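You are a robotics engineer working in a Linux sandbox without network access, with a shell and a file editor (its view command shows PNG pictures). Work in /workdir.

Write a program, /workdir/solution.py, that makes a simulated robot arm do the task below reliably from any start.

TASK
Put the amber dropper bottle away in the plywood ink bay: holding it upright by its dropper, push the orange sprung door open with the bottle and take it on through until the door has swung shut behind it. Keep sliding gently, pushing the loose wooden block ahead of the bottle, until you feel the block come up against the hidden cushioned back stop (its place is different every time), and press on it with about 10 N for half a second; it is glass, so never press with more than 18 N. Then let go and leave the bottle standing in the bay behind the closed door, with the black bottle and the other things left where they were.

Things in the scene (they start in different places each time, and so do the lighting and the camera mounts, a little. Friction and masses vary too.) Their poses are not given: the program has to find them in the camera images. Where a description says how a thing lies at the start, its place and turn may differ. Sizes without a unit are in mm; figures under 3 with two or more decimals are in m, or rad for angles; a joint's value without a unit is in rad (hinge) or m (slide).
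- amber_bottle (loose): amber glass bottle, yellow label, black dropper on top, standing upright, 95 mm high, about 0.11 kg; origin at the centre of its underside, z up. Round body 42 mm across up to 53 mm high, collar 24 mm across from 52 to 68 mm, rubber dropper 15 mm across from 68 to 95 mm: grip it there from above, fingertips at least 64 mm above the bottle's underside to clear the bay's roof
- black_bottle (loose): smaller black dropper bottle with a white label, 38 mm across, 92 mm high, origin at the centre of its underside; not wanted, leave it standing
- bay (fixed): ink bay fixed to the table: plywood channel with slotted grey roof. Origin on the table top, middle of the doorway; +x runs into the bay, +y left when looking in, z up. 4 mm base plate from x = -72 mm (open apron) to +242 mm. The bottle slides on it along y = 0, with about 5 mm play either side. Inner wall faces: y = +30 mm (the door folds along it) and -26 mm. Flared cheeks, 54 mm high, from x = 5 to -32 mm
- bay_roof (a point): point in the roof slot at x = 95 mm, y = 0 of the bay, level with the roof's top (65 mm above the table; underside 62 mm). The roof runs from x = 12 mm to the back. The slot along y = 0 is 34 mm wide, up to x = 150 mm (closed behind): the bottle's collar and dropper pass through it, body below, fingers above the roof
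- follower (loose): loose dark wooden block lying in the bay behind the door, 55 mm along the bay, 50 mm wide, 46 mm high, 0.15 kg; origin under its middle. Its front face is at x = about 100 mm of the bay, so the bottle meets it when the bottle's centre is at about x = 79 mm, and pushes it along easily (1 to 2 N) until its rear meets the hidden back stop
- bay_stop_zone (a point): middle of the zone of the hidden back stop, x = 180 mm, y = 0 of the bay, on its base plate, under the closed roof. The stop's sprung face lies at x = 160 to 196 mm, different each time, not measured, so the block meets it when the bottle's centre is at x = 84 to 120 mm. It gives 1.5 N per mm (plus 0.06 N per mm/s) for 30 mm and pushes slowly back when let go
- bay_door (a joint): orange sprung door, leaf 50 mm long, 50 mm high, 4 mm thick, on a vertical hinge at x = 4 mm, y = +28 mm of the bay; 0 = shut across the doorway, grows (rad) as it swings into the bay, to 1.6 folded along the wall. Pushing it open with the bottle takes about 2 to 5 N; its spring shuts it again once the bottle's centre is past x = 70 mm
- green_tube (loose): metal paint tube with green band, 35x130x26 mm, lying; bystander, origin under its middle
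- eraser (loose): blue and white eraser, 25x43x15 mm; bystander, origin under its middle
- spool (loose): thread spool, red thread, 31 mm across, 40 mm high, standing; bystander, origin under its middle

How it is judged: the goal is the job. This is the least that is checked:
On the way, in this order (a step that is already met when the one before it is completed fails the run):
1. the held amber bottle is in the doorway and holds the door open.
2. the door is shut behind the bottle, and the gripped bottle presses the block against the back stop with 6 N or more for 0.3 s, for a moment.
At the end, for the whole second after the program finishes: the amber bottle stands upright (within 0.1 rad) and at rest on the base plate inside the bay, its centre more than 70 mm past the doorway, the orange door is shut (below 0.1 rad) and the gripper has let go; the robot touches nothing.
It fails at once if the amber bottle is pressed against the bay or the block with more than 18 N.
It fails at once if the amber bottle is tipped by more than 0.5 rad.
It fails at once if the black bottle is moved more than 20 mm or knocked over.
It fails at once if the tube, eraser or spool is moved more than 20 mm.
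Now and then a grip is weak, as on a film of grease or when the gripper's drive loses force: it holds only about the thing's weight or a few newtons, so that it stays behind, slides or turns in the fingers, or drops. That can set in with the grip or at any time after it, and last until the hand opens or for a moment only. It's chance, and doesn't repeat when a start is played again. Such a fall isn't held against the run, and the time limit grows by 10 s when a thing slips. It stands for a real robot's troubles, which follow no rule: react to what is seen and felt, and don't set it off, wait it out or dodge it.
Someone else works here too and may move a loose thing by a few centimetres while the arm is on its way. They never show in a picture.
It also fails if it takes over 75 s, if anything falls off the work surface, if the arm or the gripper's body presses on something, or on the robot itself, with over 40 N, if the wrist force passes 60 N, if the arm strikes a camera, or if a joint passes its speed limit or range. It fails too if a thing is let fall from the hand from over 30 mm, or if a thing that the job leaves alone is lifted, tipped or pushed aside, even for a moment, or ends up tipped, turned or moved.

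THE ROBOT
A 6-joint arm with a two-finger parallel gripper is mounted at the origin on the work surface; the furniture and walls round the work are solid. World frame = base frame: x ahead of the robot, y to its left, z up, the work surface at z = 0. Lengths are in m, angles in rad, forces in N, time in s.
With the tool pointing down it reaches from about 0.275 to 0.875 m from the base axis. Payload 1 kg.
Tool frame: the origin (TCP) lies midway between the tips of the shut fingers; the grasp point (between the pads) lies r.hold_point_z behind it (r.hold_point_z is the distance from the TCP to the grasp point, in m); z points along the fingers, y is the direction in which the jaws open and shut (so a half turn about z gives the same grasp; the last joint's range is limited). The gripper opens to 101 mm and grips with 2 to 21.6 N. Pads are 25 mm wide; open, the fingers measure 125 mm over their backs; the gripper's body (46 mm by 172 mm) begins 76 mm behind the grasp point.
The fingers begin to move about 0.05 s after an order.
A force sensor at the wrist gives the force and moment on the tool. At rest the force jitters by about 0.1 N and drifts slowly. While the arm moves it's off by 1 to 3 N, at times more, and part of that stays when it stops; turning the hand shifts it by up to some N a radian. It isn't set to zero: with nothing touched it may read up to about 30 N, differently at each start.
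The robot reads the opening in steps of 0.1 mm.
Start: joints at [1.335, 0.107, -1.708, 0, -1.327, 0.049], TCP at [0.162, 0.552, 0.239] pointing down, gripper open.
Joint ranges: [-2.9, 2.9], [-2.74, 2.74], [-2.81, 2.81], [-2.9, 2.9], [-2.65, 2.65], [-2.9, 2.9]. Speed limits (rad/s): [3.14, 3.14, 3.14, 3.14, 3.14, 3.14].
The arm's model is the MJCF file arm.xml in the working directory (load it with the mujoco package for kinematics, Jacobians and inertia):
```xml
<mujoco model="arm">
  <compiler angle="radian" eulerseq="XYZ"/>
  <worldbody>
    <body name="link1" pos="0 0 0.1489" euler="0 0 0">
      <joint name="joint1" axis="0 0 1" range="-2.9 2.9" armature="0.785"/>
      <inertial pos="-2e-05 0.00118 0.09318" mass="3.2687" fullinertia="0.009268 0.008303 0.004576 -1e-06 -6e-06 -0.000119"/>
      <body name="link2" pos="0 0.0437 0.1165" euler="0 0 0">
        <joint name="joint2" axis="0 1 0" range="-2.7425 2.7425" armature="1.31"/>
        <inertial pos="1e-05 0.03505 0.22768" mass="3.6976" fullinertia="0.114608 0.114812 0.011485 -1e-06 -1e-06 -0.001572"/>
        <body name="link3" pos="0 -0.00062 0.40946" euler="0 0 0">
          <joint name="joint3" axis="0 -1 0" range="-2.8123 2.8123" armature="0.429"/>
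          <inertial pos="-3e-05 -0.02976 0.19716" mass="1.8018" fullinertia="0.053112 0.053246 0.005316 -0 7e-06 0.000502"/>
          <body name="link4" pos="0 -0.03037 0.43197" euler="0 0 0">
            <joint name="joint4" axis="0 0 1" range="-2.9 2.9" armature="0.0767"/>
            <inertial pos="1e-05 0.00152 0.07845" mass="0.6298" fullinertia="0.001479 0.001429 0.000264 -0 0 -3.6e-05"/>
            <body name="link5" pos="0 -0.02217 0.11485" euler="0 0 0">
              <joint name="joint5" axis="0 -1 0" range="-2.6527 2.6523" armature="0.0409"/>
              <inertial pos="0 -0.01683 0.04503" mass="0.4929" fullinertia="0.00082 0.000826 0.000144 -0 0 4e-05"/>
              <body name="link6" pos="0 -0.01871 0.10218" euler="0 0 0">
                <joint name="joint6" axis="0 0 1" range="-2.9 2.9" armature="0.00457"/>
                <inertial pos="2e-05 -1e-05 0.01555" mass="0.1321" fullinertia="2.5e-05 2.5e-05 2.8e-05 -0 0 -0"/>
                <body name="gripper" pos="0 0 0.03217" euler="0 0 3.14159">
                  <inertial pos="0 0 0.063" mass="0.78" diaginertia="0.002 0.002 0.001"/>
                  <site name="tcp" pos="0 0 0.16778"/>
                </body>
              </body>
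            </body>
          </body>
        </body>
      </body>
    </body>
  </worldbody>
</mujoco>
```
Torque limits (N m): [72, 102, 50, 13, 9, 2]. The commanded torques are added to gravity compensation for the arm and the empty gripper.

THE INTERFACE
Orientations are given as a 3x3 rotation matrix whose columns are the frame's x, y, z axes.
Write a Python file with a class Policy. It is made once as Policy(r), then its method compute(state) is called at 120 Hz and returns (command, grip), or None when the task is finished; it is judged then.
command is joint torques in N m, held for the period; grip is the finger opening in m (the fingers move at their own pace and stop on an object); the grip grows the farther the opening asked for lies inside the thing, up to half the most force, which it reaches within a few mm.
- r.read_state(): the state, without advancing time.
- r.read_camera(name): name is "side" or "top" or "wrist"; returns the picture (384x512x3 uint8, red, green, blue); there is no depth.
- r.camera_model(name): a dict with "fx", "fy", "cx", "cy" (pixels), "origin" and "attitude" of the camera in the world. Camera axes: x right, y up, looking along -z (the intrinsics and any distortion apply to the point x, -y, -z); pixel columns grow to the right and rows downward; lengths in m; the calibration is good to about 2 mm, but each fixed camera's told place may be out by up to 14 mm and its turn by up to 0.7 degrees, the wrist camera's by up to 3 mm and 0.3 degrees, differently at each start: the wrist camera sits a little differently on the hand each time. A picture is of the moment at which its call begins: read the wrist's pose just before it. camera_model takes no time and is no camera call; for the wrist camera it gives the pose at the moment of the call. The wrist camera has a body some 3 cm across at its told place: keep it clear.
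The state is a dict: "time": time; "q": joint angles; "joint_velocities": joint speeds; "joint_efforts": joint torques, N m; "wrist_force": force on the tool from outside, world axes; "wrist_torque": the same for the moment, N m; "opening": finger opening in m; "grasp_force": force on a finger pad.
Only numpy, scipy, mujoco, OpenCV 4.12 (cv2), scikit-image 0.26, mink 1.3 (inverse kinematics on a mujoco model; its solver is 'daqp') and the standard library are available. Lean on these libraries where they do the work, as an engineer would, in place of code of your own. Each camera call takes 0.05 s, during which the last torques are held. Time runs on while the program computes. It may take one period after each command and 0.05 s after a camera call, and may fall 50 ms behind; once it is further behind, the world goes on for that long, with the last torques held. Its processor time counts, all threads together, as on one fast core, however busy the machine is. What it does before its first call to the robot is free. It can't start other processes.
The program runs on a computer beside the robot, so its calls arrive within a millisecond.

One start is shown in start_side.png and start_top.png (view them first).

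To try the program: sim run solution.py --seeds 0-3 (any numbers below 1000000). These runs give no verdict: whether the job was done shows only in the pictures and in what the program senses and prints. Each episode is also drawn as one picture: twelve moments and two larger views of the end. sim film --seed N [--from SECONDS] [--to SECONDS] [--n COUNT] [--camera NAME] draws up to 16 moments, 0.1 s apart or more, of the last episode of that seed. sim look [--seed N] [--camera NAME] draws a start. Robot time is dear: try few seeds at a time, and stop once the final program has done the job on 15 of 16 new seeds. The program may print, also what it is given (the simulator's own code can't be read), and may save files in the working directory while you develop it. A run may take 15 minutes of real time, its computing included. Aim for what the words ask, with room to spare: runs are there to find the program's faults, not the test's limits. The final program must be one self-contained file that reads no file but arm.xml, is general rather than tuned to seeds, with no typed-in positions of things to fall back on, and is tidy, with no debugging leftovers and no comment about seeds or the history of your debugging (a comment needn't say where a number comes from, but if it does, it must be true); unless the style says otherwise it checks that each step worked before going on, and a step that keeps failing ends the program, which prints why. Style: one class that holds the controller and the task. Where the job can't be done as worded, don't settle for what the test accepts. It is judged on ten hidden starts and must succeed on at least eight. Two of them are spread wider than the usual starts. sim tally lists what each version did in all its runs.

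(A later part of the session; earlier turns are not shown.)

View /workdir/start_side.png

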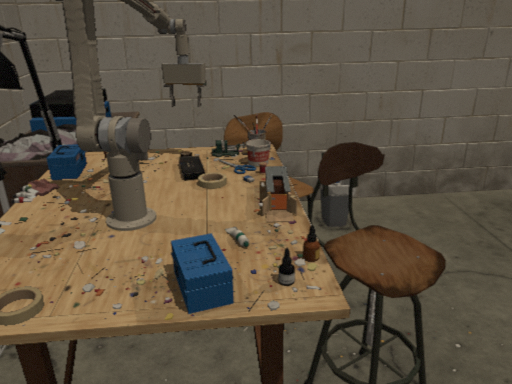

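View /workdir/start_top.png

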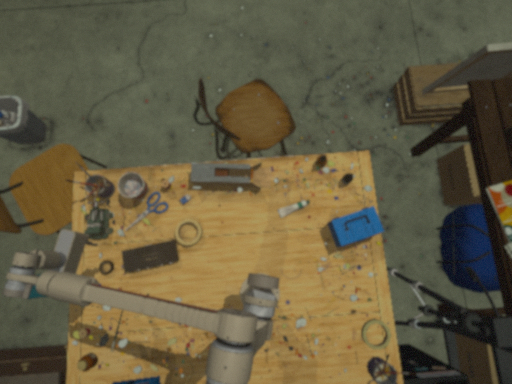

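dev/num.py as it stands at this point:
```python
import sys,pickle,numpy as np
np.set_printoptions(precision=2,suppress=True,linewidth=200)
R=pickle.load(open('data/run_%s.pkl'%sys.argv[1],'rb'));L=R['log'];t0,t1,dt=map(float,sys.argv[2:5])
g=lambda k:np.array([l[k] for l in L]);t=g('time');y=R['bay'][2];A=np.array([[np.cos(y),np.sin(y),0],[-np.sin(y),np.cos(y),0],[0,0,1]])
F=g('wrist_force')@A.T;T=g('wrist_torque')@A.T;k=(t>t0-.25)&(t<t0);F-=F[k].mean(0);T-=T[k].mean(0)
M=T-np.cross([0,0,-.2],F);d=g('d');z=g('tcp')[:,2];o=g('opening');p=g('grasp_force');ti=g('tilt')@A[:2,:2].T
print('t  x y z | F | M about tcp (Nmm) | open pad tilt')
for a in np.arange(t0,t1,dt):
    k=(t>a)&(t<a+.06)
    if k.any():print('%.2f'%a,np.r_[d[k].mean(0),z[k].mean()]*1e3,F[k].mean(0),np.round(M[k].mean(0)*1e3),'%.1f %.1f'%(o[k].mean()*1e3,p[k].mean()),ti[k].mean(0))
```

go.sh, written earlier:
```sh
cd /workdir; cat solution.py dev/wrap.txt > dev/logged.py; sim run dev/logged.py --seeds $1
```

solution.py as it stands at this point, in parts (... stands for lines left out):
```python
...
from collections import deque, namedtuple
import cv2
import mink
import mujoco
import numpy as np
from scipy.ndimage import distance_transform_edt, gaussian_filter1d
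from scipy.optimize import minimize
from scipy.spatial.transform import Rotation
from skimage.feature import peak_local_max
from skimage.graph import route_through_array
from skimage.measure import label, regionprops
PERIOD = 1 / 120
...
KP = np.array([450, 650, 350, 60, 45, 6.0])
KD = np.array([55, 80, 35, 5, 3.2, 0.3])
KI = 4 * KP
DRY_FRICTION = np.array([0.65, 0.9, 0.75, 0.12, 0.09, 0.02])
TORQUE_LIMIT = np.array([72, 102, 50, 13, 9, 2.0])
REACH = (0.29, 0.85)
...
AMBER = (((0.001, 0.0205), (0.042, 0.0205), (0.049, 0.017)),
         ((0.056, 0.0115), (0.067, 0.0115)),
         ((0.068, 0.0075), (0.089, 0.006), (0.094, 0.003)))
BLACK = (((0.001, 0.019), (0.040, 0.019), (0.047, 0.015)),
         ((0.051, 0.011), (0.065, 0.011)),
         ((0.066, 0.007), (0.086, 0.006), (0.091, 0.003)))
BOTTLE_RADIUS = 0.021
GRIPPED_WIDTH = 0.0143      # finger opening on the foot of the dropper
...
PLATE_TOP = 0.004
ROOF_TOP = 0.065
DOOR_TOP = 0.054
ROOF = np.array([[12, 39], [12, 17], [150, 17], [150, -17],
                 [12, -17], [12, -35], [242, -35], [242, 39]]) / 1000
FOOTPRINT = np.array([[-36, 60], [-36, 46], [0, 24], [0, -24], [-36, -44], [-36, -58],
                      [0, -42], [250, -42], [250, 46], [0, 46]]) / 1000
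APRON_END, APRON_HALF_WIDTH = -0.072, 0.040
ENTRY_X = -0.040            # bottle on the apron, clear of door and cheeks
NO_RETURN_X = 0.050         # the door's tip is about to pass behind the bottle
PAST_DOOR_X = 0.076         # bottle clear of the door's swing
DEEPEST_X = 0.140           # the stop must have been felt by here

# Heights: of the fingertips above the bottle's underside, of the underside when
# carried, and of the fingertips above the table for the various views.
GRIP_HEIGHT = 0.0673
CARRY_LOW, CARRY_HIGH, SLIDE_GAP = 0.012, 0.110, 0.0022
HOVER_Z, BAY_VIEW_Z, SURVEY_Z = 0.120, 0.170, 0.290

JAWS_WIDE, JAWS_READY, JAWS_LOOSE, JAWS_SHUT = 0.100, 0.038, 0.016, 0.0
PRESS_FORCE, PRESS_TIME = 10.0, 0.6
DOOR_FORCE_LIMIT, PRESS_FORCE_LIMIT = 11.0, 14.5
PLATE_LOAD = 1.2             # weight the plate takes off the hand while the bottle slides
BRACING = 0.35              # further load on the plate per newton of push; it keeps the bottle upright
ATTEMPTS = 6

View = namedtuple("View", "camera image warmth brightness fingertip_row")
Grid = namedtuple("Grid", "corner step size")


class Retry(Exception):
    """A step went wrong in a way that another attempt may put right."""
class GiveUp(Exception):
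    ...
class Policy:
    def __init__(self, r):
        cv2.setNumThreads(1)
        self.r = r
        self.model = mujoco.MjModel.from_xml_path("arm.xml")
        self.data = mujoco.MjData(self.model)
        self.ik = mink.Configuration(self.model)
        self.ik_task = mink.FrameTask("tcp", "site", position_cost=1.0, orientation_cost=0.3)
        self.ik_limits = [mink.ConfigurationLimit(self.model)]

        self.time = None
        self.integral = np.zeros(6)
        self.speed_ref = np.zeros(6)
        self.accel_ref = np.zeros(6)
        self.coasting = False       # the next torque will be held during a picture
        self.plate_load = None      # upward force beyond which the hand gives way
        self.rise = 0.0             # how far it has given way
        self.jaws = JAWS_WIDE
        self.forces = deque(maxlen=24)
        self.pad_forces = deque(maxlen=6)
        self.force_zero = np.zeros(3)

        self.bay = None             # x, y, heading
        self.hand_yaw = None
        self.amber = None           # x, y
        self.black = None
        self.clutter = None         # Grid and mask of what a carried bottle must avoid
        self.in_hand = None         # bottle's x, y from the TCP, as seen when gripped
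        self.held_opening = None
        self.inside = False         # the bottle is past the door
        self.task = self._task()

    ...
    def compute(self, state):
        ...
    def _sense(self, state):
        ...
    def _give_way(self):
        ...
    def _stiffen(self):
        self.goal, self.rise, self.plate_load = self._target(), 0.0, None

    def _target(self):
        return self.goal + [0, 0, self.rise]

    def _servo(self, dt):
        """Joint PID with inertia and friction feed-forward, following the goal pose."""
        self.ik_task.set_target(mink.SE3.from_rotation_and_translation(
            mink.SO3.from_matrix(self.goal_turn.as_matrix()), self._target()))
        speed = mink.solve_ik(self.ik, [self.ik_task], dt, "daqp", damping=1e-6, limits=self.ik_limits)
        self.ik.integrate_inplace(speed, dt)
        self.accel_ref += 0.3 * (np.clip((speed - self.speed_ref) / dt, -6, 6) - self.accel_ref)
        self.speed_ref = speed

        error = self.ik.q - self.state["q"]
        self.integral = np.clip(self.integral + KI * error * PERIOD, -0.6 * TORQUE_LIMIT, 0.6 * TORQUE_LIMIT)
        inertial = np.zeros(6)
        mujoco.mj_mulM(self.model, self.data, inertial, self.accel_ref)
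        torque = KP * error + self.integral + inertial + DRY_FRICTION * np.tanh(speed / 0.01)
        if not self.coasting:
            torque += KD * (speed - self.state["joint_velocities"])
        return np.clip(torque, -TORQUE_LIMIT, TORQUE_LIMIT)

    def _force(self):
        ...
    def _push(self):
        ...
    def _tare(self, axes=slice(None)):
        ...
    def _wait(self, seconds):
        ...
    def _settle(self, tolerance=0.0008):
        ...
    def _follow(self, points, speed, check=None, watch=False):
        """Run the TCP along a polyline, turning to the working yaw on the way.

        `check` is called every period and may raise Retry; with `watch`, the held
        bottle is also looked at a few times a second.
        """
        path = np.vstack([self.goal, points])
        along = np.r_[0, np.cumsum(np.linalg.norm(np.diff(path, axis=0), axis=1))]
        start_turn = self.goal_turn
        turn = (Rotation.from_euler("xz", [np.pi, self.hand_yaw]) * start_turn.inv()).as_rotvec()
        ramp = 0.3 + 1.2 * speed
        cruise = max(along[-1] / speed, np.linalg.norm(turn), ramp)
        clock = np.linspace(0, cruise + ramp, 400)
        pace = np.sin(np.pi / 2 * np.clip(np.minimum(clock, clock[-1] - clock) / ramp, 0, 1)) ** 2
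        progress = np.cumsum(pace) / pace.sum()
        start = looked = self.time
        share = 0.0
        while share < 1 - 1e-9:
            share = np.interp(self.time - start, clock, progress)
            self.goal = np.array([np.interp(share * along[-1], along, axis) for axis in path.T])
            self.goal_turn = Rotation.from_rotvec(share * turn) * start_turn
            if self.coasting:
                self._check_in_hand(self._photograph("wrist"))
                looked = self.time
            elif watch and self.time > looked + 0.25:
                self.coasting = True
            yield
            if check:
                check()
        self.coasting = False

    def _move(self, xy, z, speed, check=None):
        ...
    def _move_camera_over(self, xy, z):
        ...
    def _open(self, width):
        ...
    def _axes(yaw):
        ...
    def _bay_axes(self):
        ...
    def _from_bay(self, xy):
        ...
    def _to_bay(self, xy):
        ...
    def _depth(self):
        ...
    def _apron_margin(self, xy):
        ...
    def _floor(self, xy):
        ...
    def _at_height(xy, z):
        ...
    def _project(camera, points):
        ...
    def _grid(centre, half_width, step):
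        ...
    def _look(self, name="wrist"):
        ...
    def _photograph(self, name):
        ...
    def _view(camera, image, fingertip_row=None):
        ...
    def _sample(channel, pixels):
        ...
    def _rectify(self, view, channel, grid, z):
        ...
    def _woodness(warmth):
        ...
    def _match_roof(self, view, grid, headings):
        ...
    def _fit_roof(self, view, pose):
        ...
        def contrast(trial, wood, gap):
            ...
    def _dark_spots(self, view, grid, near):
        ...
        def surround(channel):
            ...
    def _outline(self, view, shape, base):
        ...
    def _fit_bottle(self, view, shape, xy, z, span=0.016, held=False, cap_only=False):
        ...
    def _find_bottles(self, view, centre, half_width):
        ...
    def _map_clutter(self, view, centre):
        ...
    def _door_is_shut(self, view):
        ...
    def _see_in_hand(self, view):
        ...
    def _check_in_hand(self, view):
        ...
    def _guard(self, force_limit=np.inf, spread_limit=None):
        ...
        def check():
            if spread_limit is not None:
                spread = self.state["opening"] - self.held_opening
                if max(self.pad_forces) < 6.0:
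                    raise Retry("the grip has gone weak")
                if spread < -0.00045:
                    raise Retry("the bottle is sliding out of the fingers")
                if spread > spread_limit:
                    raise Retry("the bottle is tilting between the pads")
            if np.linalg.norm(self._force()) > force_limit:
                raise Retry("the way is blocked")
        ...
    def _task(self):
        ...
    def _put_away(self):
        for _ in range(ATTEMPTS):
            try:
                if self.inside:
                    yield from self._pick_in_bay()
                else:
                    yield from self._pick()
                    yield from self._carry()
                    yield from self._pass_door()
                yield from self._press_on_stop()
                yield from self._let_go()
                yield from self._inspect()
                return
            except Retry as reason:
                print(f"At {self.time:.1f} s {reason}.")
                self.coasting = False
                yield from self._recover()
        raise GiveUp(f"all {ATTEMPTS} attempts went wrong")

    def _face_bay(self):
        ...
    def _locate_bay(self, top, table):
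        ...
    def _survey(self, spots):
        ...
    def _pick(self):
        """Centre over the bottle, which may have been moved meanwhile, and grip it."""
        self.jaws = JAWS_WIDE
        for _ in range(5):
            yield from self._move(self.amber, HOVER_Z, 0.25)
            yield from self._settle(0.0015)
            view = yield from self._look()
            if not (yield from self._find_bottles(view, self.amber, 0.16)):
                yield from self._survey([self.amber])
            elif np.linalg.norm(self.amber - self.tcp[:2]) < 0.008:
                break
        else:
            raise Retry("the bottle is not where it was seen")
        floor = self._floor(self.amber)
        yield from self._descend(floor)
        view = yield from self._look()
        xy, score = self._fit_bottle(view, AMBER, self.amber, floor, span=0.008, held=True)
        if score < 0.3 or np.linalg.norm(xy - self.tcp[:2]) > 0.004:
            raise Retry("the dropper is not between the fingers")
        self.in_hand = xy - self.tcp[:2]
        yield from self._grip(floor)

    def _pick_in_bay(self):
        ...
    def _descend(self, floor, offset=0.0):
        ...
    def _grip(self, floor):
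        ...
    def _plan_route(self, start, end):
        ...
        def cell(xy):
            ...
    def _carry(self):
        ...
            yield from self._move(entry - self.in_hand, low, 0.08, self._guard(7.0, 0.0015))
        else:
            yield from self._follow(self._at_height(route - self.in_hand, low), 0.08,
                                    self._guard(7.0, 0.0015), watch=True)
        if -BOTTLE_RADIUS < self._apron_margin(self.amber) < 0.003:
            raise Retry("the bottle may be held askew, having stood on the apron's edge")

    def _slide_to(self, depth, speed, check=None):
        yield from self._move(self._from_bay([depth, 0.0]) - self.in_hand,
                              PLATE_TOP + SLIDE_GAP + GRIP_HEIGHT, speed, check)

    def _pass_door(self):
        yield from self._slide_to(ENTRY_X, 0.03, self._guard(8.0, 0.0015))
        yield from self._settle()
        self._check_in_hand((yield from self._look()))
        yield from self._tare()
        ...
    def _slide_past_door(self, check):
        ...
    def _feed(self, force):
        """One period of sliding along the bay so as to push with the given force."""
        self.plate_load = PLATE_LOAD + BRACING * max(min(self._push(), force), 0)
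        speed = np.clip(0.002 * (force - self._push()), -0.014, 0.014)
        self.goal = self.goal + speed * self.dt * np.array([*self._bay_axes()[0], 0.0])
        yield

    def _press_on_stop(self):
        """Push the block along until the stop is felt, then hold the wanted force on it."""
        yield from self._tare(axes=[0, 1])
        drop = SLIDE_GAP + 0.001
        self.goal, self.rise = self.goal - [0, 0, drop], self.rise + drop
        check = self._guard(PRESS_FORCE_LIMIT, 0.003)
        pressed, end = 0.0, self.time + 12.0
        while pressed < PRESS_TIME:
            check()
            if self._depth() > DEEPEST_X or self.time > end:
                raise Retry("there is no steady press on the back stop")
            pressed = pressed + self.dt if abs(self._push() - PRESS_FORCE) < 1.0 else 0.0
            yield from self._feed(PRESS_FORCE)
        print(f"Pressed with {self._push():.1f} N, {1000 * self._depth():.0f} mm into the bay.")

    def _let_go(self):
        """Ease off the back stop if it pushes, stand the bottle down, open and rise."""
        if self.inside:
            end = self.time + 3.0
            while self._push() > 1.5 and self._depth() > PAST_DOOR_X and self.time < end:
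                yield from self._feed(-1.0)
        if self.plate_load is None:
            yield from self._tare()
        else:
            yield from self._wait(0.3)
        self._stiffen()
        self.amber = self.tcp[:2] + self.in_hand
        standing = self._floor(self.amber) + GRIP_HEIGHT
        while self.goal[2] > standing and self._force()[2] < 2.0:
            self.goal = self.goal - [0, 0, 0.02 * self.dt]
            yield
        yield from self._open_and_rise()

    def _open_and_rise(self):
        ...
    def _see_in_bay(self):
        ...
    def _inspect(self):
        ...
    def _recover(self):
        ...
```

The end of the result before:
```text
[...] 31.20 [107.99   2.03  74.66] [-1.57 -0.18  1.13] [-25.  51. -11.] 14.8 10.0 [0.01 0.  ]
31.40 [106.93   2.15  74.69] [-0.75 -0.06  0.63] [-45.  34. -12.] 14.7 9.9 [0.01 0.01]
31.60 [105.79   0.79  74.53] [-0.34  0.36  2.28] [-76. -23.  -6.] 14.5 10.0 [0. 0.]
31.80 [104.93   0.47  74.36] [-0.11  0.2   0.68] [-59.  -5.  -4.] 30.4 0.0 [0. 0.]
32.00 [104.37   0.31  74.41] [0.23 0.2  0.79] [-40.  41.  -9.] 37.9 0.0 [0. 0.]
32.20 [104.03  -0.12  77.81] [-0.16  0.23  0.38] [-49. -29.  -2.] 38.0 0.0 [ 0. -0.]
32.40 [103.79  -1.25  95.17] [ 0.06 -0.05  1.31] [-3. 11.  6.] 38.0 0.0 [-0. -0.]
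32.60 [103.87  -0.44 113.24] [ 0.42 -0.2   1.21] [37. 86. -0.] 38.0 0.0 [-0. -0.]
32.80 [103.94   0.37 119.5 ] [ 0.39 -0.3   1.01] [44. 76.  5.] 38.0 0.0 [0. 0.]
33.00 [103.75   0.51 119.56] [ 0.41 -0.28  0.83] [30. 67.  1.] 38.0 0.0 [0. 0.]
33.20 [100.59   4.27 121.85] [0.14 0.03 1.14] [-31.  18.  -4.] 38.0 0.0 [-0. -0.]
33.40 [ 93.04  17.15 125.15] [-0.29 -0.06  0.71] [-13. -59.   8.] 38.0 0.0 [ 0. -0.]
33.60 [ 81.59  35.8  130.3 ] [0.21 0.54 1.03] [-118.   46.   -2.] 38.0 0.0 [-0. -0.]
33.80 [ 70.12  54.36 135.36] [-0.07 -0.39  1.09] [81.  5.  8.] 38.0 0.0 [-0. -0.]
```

```bash
cd /workdir; python - <<'E'
s=open('solution.py').read()
def rep(a,b):
    global s
    assert s.count(a)==1,(s.count(a),a)
    s=s.replace(a,b)
rep('''DEEPEST_X =''','''DOOR_TRACK = ((0.004, 0.0), (0.018, -0.003), (0.066, -0.003))   # gives way to the door's sideways push
DEEPEST_X =''')
rep('''    def _slide_to(self, depth, speed, check=None):
        yield from self._move(self._from_bay([depth, 0.0]) - self.in_hand,
                              PLATE_TOP + SLIDE_GAP + GRIP_HEIGHT, speed, check)
''','''    def _slide_to(self, depth, speed, check):
        """Move the bottle along the bay, just clear of the plate."""
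        track = [point for point in DOOR_TRACK if self._depth() < point[0] < depth] + [(depth, 0.0)]
        points = self._at_height(self._from_bay(track) - self.in_hand, PLATE_TOP + SLIDE_GAP + GRIP_HEIGHT)
        yield from self._follow(points, speed, check)
''')
rep("- PRESS_FORCE) < 1.0 else","- PRESS_FORCE) < 1.3 else")
rep("10.0, 0.6","10.0, 0.7")
rep("ATTEMPTS = 6","ATTEMPTS = 6\nTIME_LIMIT, SLIP_ALLOWANCE, REPRESS_TIME = 75.0, 10.0, 16.0")
rep('''        self.inside = False  ''','''        self.slipped = False
        self.inside = False  ''')
rep('''                if max(self.pad_forces) < 6.0:
                    raise Retry("the grip has gone weak")
                if spread < -0.00045:
                    raise Retry("the bottle is sliding out of the fingers")
''','''                weak, sliding = max(self.pad_forces) < 6.0, spread < -0.00045
                if weak or sliding:
                    self.slipped = True
                    raise Retry("the grip has gone weak" if weak else "the bottle is sliding out of the fingers")
''')
rep('''                yield from self._recover()
''','''                yield from self._recover()
            if self.inside and self.time + REPRESS_TIME > TIME_LIMIT + SLIP_ALLOWANCE * self.slipped:
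                raise GiveUp("the bottle is in the bay, but there is no time left to press again")
''')
open('solution.py','w').write(s)
E
sh dev/go.sh 20; sh dev/go.sh 25; sh dev/go.sh 34-35
```

```text
seed 20: ran (41.27 s, 0.15 s of it while the program computed)
  peaks (forces smoothed over 0.04 s; joint_speed as a share of its limit): {'wrist_N': 9.31, 'joint_speed': 0.32}; upsets: ['amber_bottle was moved 26 mm at 10.2 s']
  printed:
    Pressed with 9.0 N, 138 mm into the bay.
    final [120.9  -1.8] 0.55
    Done: the bottle stands in the bay behind the closed door.
    log 7297 bay [ 0.462 -0.088  1.63 ] in_hand [-0.1  0.3] held 0.014157
    door F 6.5 Fz 2.2 open 14.2..14.8; press F 10.5 Fz 5.4 open 14.2..15.7; inhand dev 0.7 score 0.49
seed 20 drawn, picture: /workdir/pics/film_18_20.png
1 run
seed 25: ran (67.98 s, 0.37 s of it while the program computed)
  peaks (forces smoothed over 0.04 s; joint_speed as a share of its limit): {'wrist_N': 9.95, 'joint_speed': 0.33}
  printed:
    At 34.9 s the bottle is tilting between the pads.
    final [110.5  -0.5] 0.58
    At 49.0 s the bottle is tilting between the pads.
    final [116.   -1.2] 0.54
    At 63.0 s the bottle is tilting between the pads.
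    Stopped: the bottle is in the bay, but there is no time left to press again.
    log 630 bay [ 0.459 -0.11   1.583] in_hand [-0.4  2.6] held 0.013915
    door F 6.2 Fz 1.9 open 13.9..14.4; press F 10.4 Fz 7.0 open 13.8..17.1; inhand dev 0.6 score 0.64
seed 25 drawn, picture: /workdir/pics/film_19_25.png
1 run
seed 34: ran (41.05 s, 0.23 s of it while the program computed)
  peaks (forces smoothed over 0.04 s; joint_speed as a share of its limit): {'wrist_N': 10.63, 'joint_speed': 0.32}
  printed:
    Pressed with 10.1 N, 135 mm into the bay.
    final [119.8  -1. ] 0.72
    Done: the bottle stands in the bay behind the closed door.
    log 10071 bay [ 0.449 -0.041  1.666] in_hand [-0.5  0.9] held 0.014157
    door F 6.4 Fz 2.7 open 14.2..14.5; press F 11.5 Fz 5.9 open 14.2..15.4; inhand dev 0.9 score 0.70
seed 35: ran (39.18 s, 0.19 s of it while the program computed)
  peaks (forces smoothed over 0.04 s; joint_speed as a share of its limit): {'wrist_N': 10.28, 'joint_speed': 0.34}; upsets: ['amber_bottle was moved 22 mm at 7.2 s']
  printed:
    Pressed with 9.1 N, 138 mm into the bay.
    final [1.171e+02 1.000e-01] 0.68
    Done: the bottle stands in the bay behind the closed door.
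    log 3908 bay [ 0.449 -0.118  1.758] in_hand [-0.6  0.1] held 0.014399
    door F 6.9 Fz 1.9 open 14.3..15.0; press F 10.9 Fz 5.8 open 14.4..16.2; inhand dev 0.9 score 0.73
seed 34 drawn, picture: /workdir/pics/film_21_34.png
seed 35 drawn, picture: /workdir/pics/film_21_35.png
2 run
```

```bash
cd /workdir; python dev/num.py 630 30.4 35.4 .2;python dev/num.py 630 44.6 49.4 .2; p=$(sim film --seed 25 --from 32.2 --to 34.9 --n 4 --camera wrist | awk '{print $2}'); python -c "
import cv2,numpy as np
a=cv2.imread('$p');L=[a[y+140:y+360,x+190:x+410] for y in (0,450) for x in (0,600)]
L=[cv2.resize((255*(l/255)**.5).astype(np.uint8),None,fx=2,fy=2,interpolation=cv2.INTER_CUBIC) for l in L];cv2.imwrite('/tmp/r.png',np.hstack(L))"
```

View /tmp/r.png

```text
t  x y z | F | M about tcp (Nmm) | open pad tilt
30.40 [105.84   0.99  72.82] [ 0.    0.09 -0.13] [-12. -14.  -0.] 13.9 10.8 [0. 0.]
30.60 [108.61   1.01  72.83] [ 0.18  0.09 -0.32] [-3.  6. -0.] 13.9 10.8 [0. 0.]
30.80 [111.4    0.98  72.83] [ 0.07  0.02 -0.49] [ 13. -20.  -1.] 13.9 10.8 [0. 0.]
31.00 [114.19   0.87  72.82] [ 0.12  0.18 -0.41] [-14.  -7.  -2.] 13.9 10.8 [0. 0.]
31.20 [117.02   0.41  72.8 ] [ 0.13  0.51 -0.54] [-70.  -6.   0.] 13.9 10.8 [0. 0.]
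31.40 [119.28   0.11  72.86] [-0.68  0.5   0.  ] [-53.  17.  -4.] 13.9 10.9 [-0. -0.]
31.60 [120.53  -0.17  72.98] [-1.86  0.49  0.78] [-44.  80.   1.] 13.9 11.0 [-0. -0.]
31.80 [122.03  -0.4   73.12] [-3.52  0.61  1.36] [-72. 100.   0.] 14.0 11.2 [-0.01 -0.  ]
32.00 [123.54  -0.73  73.35] [-4.81  0.5   2.2 ] [-66. 109.   3.] 14.0 11.4 [-0.01 -0.  ]
32.20 [125.08  -1.05  73.66] [-5.85  0.18  3.22] [-32. 134.   1.] 14.2 11.5 [-0.01 -0.  ]
32.40 [126.74  -1.31  73.97] [-6.8  -0.02  4.46] [ -1. 155.   2.] 14.4 11.6 [-0.01 -0.  ]
32.60 [128.38  -1.2   74.32] [-7.48 -0.23  3.97] [-32. 136.  -2.] 14.6 11.6 [-0. -0.]
32.80 [129.6  -0.6  74.6] [-7.71 -0.77  3.74] [ 50. 149.  -3.] 14.9 11.6 [-0. -0.]
33.00 [130.68   0.3   74.95] [-7.74 -0.42  3.3 ] [ -7. 158.  -6.] 15.2 11.6 [-0.  0.]
33.20 [131.43   0.61  75.16] [-7.64 -0.27  3.02] [-25. 190.  -1.] 15.5 11.6 [-0.  0.]
33.40 [132.09   0.56  75.31] [-7.66 -0.25  2.81] [-21. 164.   1.] 15.7 11.6 [-0.  0.]
33.60 [132.65   0.42  75.44] [-7.58 -0.27  2.71] [-14. 177.  -1.] 15.9 11.6 [0. 0.]
33.80 [133.25   0.3   75.57] [-7.53 -0.35  2.69] [ -2. 177.  -1.] 16.1 11.6 [0. 0.]
34.00 [133.79   0.2   75.66] [-7.5  -0.43  2.65] [ 15. 190.   2.] 16.2 11.6 [0. 0.]
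34.20 [134.34   0.13  75.74] [-7.49 -0.43  2.78] [ 10. 208.   1.] 16.5 11.6 [0. 0.]
34.40 [134.83   0.08  75.8 ] [-7.64 -0.18  2.8 ] [-49. 182.  -0.] 16.6 11.7 [0. 0.]
34.60 [135.37   0.04  75.86] [-7.58 -0.35  2.84] [ -9. 199.   1.] 16.8 11.7 [0. 0.]
34.80 [135.95   0.    75.92] [-7.6  -0.35  2.92] [-10. 195.   4.] 16.9 11.7 [0. 0.]
35.00 [135.62   0.21  76.01] [-6.14 -0.33  1.24] [-14. 152.  -2.] 17.0 11.0 [0. 0.]
35.20 [134.11   0.15  76.01] [-4.28 -0.14  1.31] [-24. 134.  -2.] 16.8 10.5 [0.01 0.  ]
t  x y z | F | M about tcp (Nmm) | open pad tilt
44.60 [110.67  -0.77  71.6 ] [ 0.06  0.   -0.15] [-3. 19. -3.] 14.0 10.9 [ 0. -0.]
44.80 [110.62  -0.14  71.68] [-0.25 -0.37 -1.99] [ 8. -2. -0.] 14.0 10.9 [ 0. -0.]
45.00 [110.58   1.09  71.81] [-0.28 -0.27 -2.61] [18.  0.  2.] 13.9 10.9 [0. 0.]
45.20 [110.64   1.14  71.97] [-0.27 -0.22 -2.64] [ 9. -1.  4.] 13.9 10.9 [0. 0.]
45.40 [110.71   1.22  72.38] [-0.2  -0.32 -2.66] [32. 21.  5.] 13.9 10.9 [0. 0.]
45.60 [110.74   1.15  72.61] [-0.15 -0.39 -2.83] [49. 32.  4.] 13.9 10.9 [0. 0.]
45.80 [110.77   0.33  73.27] [-0.09 -0.34 -2.73] [33. 40.  6.] 13.9 10.9 [0. 0.]
46.00 [110.78   0.07  73.47] [-0.09 -0.23 -2.64] [11. 43.  1.] 13.9 10.9 [0. 0.]
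46.20 [113.96  -0.16  73.2 ] [-0.36 -0.42 -2.4 ] [58. -3.  4.] 13.9 10.9 [ 0. -0.]
46.40 [116.61  -0.9   71.88] [-0.28 -0.2  -2.46] [8. 5. 2.] 13.9 10.9 [ 0. -0.]
46.60 [118.22  -1.3   71.66] [-1.21 -0.15 -2.19] [-3. 96.  4.] 14.0 10.9 [-0. -0.]
46.80 [119.87  -1.66  72.09] [-2.82 -0.54 -0.99] [68. 13. 11.] 14.0 11.1 [-0. -0.]
47.00 [121.78  -2.    72.55] [-4.32 -0.32  0.81] [9. 2. 2.] 14.0 11.4 [-0.01 -0.  ]
47.20 [123.48  -2.26  72.92] [-5.29 -0.61  2.45] [54. 93.  3.] 14.2 11.8 [-0.01 -0.  ]
47.40 [124.98  -2.44  73.22] [-6.43 -0.87  3.78] [ 98. 120.   5.] 14.3 12.1 [-0.01 -0.01]
47.60 [126.78  -2.2   73.6 ] [-7.37 -1.08  4.51] [ 79. 163.   7.] 14.6 12.4 [-0.01 -0.  ]
47.80 [128.54  -1.35  73.97] [-8.23 -1.33  4.31] [ 70. 124.  -0.] 14.9 12.6 [-0. -0.]
48.00 [130.03  -0.04  74.36] [-8.49 -1.12  4.41] [ 57. 144.   1.] 15.2 12.7 [-0.  0.]
48.20 [131.55   1.13  74.89] [-7.98 -0.72  4.14] [ 29. 209.  -2.] 15.7 12.6 [-0.  0.]
48.40 [133.33   1.51  75.43] [-7.57 -0.48  4.02] [ -4. 202.  -1.] 16.2 12.4 [0. 0.]
48.60 [134.1    1.38  75.57] [-7.77 -0.44  4.62] [-21. 186.  -2.] 16.4 12.5 [0. 0.]
48.80 [134.97   1.27  75.71] [-7.56 -0.53  5.21] [ -6. 220.   0.] 16.7 12.6 [0. 0.]
49.00 [136.41   0.92  75.95] [-6.4  -0.34  5.29] [-34. 276.   1.] 17.0 12.5 [0. 0.]
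49.20 [134.94   0.57  76.  ] [-5.12 -0.17  5.44] [-25. 146.   6.] 16.8 11.7 [0. 0.]
```

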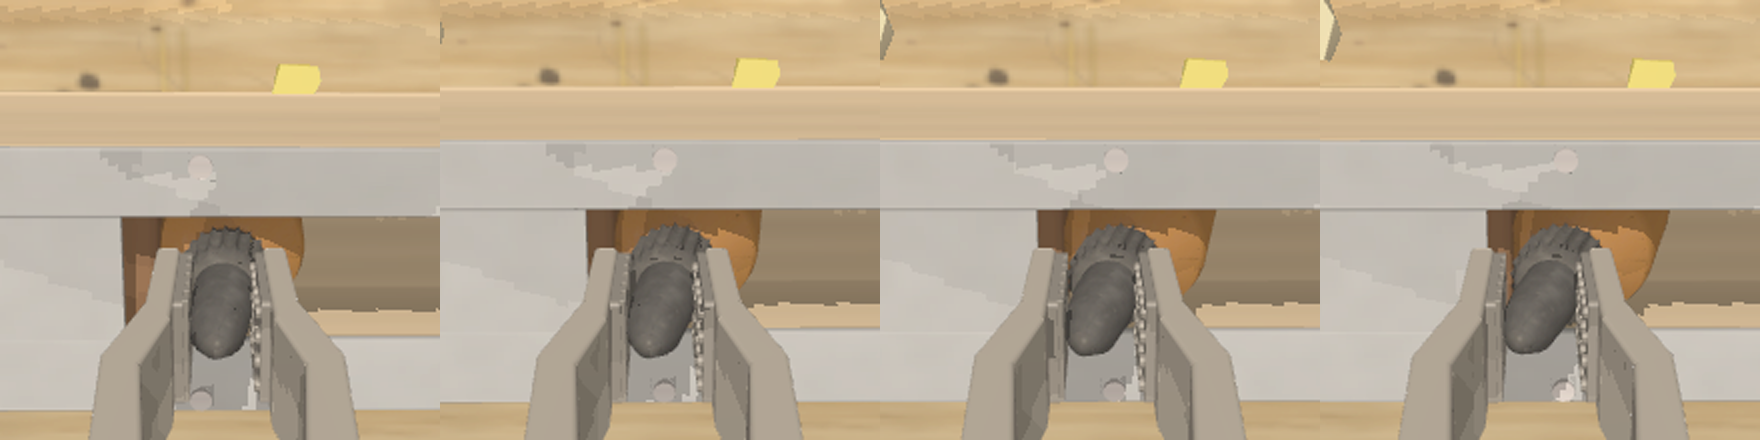

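```bash
cd /workdir; python - <<'E'
s=open('solution.py').read()
def rep(a,b):
    global s
    assert s.count(a)==1,(s.count(a),a)
    s=s.replace(a,b)
rep("ATTEMPTS = 6","LEAN_FORCES, LEAN_ANGLES = (3.5, 8.5), (0.0, 0.22)     # how far the hand leans back against the push\nSPREAD_PER_RAD = 0.0115     # the jaws part by this much as the dropper tilts between them\nATTEMPTS = 6")
rep("        self.jaws = JAWS_WIDE\n        self.forces","        self.lean = 0.0             # backward lean of the hand along the bay\n        self.jaws = JAWS_WIDE\n        self.forces")
rep('''        self.goal, self.rise, self.plate_load = self._target(), 0.0, None
''','''        self.goal, self.rise, self.plate_load = self.goal + [0, 0, self.rise], 0.0, None
''')
rep('''        return self.goal + [0, 0, self.rise]
''','''        """The TCP's wanted place; the hand leans about its rear fingertip, which lifts the TCP."""
        return self.goal + [0, 0, self.rise + 0.010 * self.lean]
''')
rep('''        self.ik_task.set_target(mink.SE3.from_rotation_and_translation(
            mink.SO3.from_matrix(self.goal_turn.as_matrix()), self._target()))
''','''        turn = self.goal_turn
        if self.lean:
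            turn = Rotation.from_rotvec([*(-self.lean * self._bay_axes()[1]), 0.0]) * turn
        self.ik_task.set_target(mink.SE3.from_rotation_and_translation(
            mink.SO3.from_matrix(turn.as_matrix()), self._target()))
''')
rep("if spread > spread_limit:","if spread > spread_limit + SPREAD_PER_RAD * self.lean:")
rep('''        """One period of sliding along the bay so as to push with the given force."""
''','''        """One period of sliding along the bay so as to push with the given force.

        Under load the dropper tilts between the pads; the hand leans back by about as
        much and braces the bottle on the plate, so that the bottle itself stays upright.
        """
        wanted_lean = np.interp(self._push(), LEAN_FORCES, LEAN_ANGLES)
        self.lean = max(0.0, self.lean + np.clip(5 * (wanted_lean - self.lean) - 0.02, -0.3, 0.25) * self.dt)
''')
rep('''            while self._push() > 1.5 and self._depth() > PAST_DOOR_X and self.time < end:
                yield from self._feed(-1.0)
''','''            while self._push() > 1.5 and self._depth() > PAST_DOOR_X and self.time < end:
                yield from self._feed(-1.0)
            while self.lean:
                self.lean = max(0.0, self.lean - 0.3 * self.dt)
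                yield
''')
rep(" - 0.02, -0.3, 0.25)",", -0.3, 0.25)")
rep("self.lean = max(0.0, self.lean + np.clip(5 * (wanted_lean - self.lean), -0.3, 0.25) * self.dt)","self.lean += np.clip(5 * (wanted_lean - self.lean), -0.3, 0.25) * self.dt")
rep("PRESS_FORCE_LIMIT, 0.003)","PRESS_FORCE_LIMIT, 0.0025)")
open('solution.py','w').write(s)
E
sh dev/go.sh 25; python dev/num.py 630 30.4 36.4 .15; p=$(sim film --seed 25 --from 31.8 --to 35.1 --n 4 --camera wrist | awk '{print $2}'); cp $p /tmp/r.png
```

View /tmp/r.png

```text
seed 25: ran (40.05 s, 0.16 s of it while the program computed)
  peaks (forces smoothed over 0.04 s; joint_speed as a share of its limit): {'wrist_N': 10.27, 'joint_speed': 0.33}
  printed:
    Pressed with 9.7 N, 130 mm into the bay.
    final [113.1  -0.8] 0.57
    Done: the bottle stands in the bay behind the closed door.
    log 630 bay [ 0.459 -0.11   1.583] in_hand [-0.4  2.6] held 0.014036
    door F 6.2 Fz 1.9 open 13.9..14.4; press F 11.1 Fz 5.3 open 13.9..17.4; inhand dev 0.6 score 0.64
seed 25 drawn, picture: /workdir/pics/film_22_25.png
1 run
t  x y z | F | M about tcp (Nmm) | open pad tilt
30.40 [105.84   0.99  72.82] [ 0.    0.09 -0.13] [-12. -14.  -0.] 13.9 10.8 [0. 0.]
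30.55 [107.89   0.99  72.83] [ 0.08  0.07 -0.12] [ -3. -10.  -2.] 13.9 10.8 [0. 0.]
30.70 [110.     0.99  72.83] [ 0.32 -0.09 -0.52] [28. 32.  1.] 13.9 10.8 [0. 0.]
30.85 [112.1    0.98  72.83] [-0.11  0.23 -0.58] [-31. -55.  -3.] 13.9 10.8 [0. 0.]
31.00 [114.19   0.87  72.82] [ 0.12  0.18 -0.41] [-14.  -7.  -2.] 13.9 10.8 [0. 0.]
31.15 [116.3    0.56  72.8 ] [ 0.25  0.48 -0.55] [-67.  20.   2.] 13.9 10.8 [0. 0.]
31.30 [118.37   0.15  72.81] [ 0.02  0.57 -0.34] [-74.  19.   2.] 13.9 10.8 [ 0. -0.]
31.45 [119.58   0.04  72.89] [-0.98  0.56  0.25] [-62.  31.   2.] 13.9 10.9 [-0. -0.]
31.60 [120.53  -0.17  72.98] [-1.86  0.49  0.78] [-44.  80.   1.] 13.9 11.0 [-0. -0.]
31.75 [121.46  -0.32  73.04] [-2.81  0.5   1.16] [-52.  87.   1.] 14.0 11.1 [-0. -0.]
31.90 [122.63  -0.73  73.17] [-3.97  0.77  1.7 ] [-104.  181.    6.] 14.1 11.3 [ 0.01 -0.  ]
32.05 [123.86  -1.76  73.47] [-5.5   0.4   2.15] [-50. 150.   5.] 14.4 11.5 [ 0.05 -0.  ]
32.20 [124.78  -2.31  73.79] [-6.56  0.06  2.78] [  7. 173.   7.] 14.8 11.7 [ 0.08 -0.01]
32.35 [126.05  -2.74  74.36] [-7.34 -0.05  3.04] [ -4. 156.   5.] 15.5 11.9 [ 0.12 -0.01]
32.50 [127.13  -2.83  74.96] [-7.52 -0.22  3.51] [  4. 221.  -7.] 16.2 12.0 [ 0.16 -0.01]
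32.65 [127.92  -2.69  75.42] [-8.05 -0.43  3.46] [  8. 191. -18.] 16.7 12.3 [ 0.19 -0.01]
32.80 [128.66  -2.25  75.73] [-8.33 -0.83  3.67] [ 47. 190. -29.] 17.0 12.4 [ 0.2  -0.01]
32.95 [129.17  -1.53  75.92] [-8.46 -0.7   3.61] [ -1. 192. -39.] 17.2 12.5 [ 0.21 -0.01]
33.10 [129.55  -0.98  76.05] [-8.61 -0.78  3.61] [ -2. 189. -49.] 17.3 12.5 [ 0.21 -0.  ]
33.25 [129.84  -0.53  76.15] [-8.51 -0.81  3.31] [ -6. 215. -44.] 17.3 12.5 [ 0.22 -0.  ]
33.40 [129.47   1.16  76.21] [-7.09 -0.78  1.96] [  1. 234. -44.] 17.3 11.9 [0.22 0.  ]
33.55 [129.01   2.3   76.24] [-5.85 -0.73  1.25] [ 30. 178. -37.] 17.1 10.8 [0.2  0.01]
33.70 [128.64   3.42  76.49] [-3.52 -0.22  0.85] [-34. 226. -16.] 16.9 10.1 [0.17 0.01]
33.85 [127.72   3.24  76.49] [-1.57  0.09  1.23] [-46.  86. -11.] 16.5 9.7 [0.12 0.01]
34.00 [126.23   2.21  76.66] [-0.72 -0.17  1.92] [49. -2.  4.] 15.6 9.7 [0.08 0.01]
34.15 [124.61   0.42  76.94] [0.05 0.04 2.79] [-7. -6. -4.] 14.6 9.9 [0.03 0.  ]
34.30 [123.37  -0.12  76.94] [0.11 0.05 2.91] [ -13. -121.   -5.] 14.2 10.1 [0. 0.]
34.45 [122.7   -0.19  76.94] [0.44 0.22 2.6 ] [-51. -61.  -5.] 14.0 10.1 [0. 0.]
34.60 [122.46  -0.25  76.69] [ 0.61 -0.18  1.15] [ 15. -28.  -4.] 15.2 3.0 [ 0. -0.]
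34.75 [122.22   1.68  74.92] [ 0.78  0.25 -0.42] [-35. -10.   0.] 32.0 0.0 [0. 0.]
34.90 [122.21   1.49  75.08] [ 0.79  0.17 -0.35] [-19. -21.  -3.] 37.7 0.0 [0. 0.]
35.05 [122.19   1.32  75.32] [ 0.76  0.01 -0.39] [  3. -27.  -2.] 38.0 0.0 [0. 0.]
35.20 [122.22   1.06  81.73] [ 1.03  0.3  -1.5 ] [-41.  20.  -4.] 38.0 0.0 [0. 0.]
35.35 [122.34  -0.52  96.8 ] [1.33 0.15 0.02] [-15.  83.   1.] 38.0 0.0 [ 0. -0.]
35.50 [122.31  -0.41 111.17] [ 0.86 -0.03 -0.22] [ 24. -15.  -3.] 38.0 0.0 [ 0. -0.]
35.65 [122.07   0.04 118.74] [0.68 0.28 0.12] [-45. -52.  -3.] 38.0 0.0 [0. 0.]
35.80 [121.9    0.7  119.19] [ 0.84 -0.08 -0.69] [ 34. -23.  -2.] 38.0 0.0 [0. 0.]
35.95 [121.3    0.51 119.77] [ 0.79 -0.14 -0.55] [ 36. -39.  -1.] 38.0 0.0 [0. 0.]
36.10 [118.21   3.19 121.6 ] [ 0.83 -0.41 -0.7 ] [ 80. -31.  -5.] 38.0 0.0 [-0. -0.]
36.25 [111.81  11.52 123.63] [ 0.97  0.18 -0.37] [-40.  -9.  -3.] 38.0 0.0 [-0. -0.]
```

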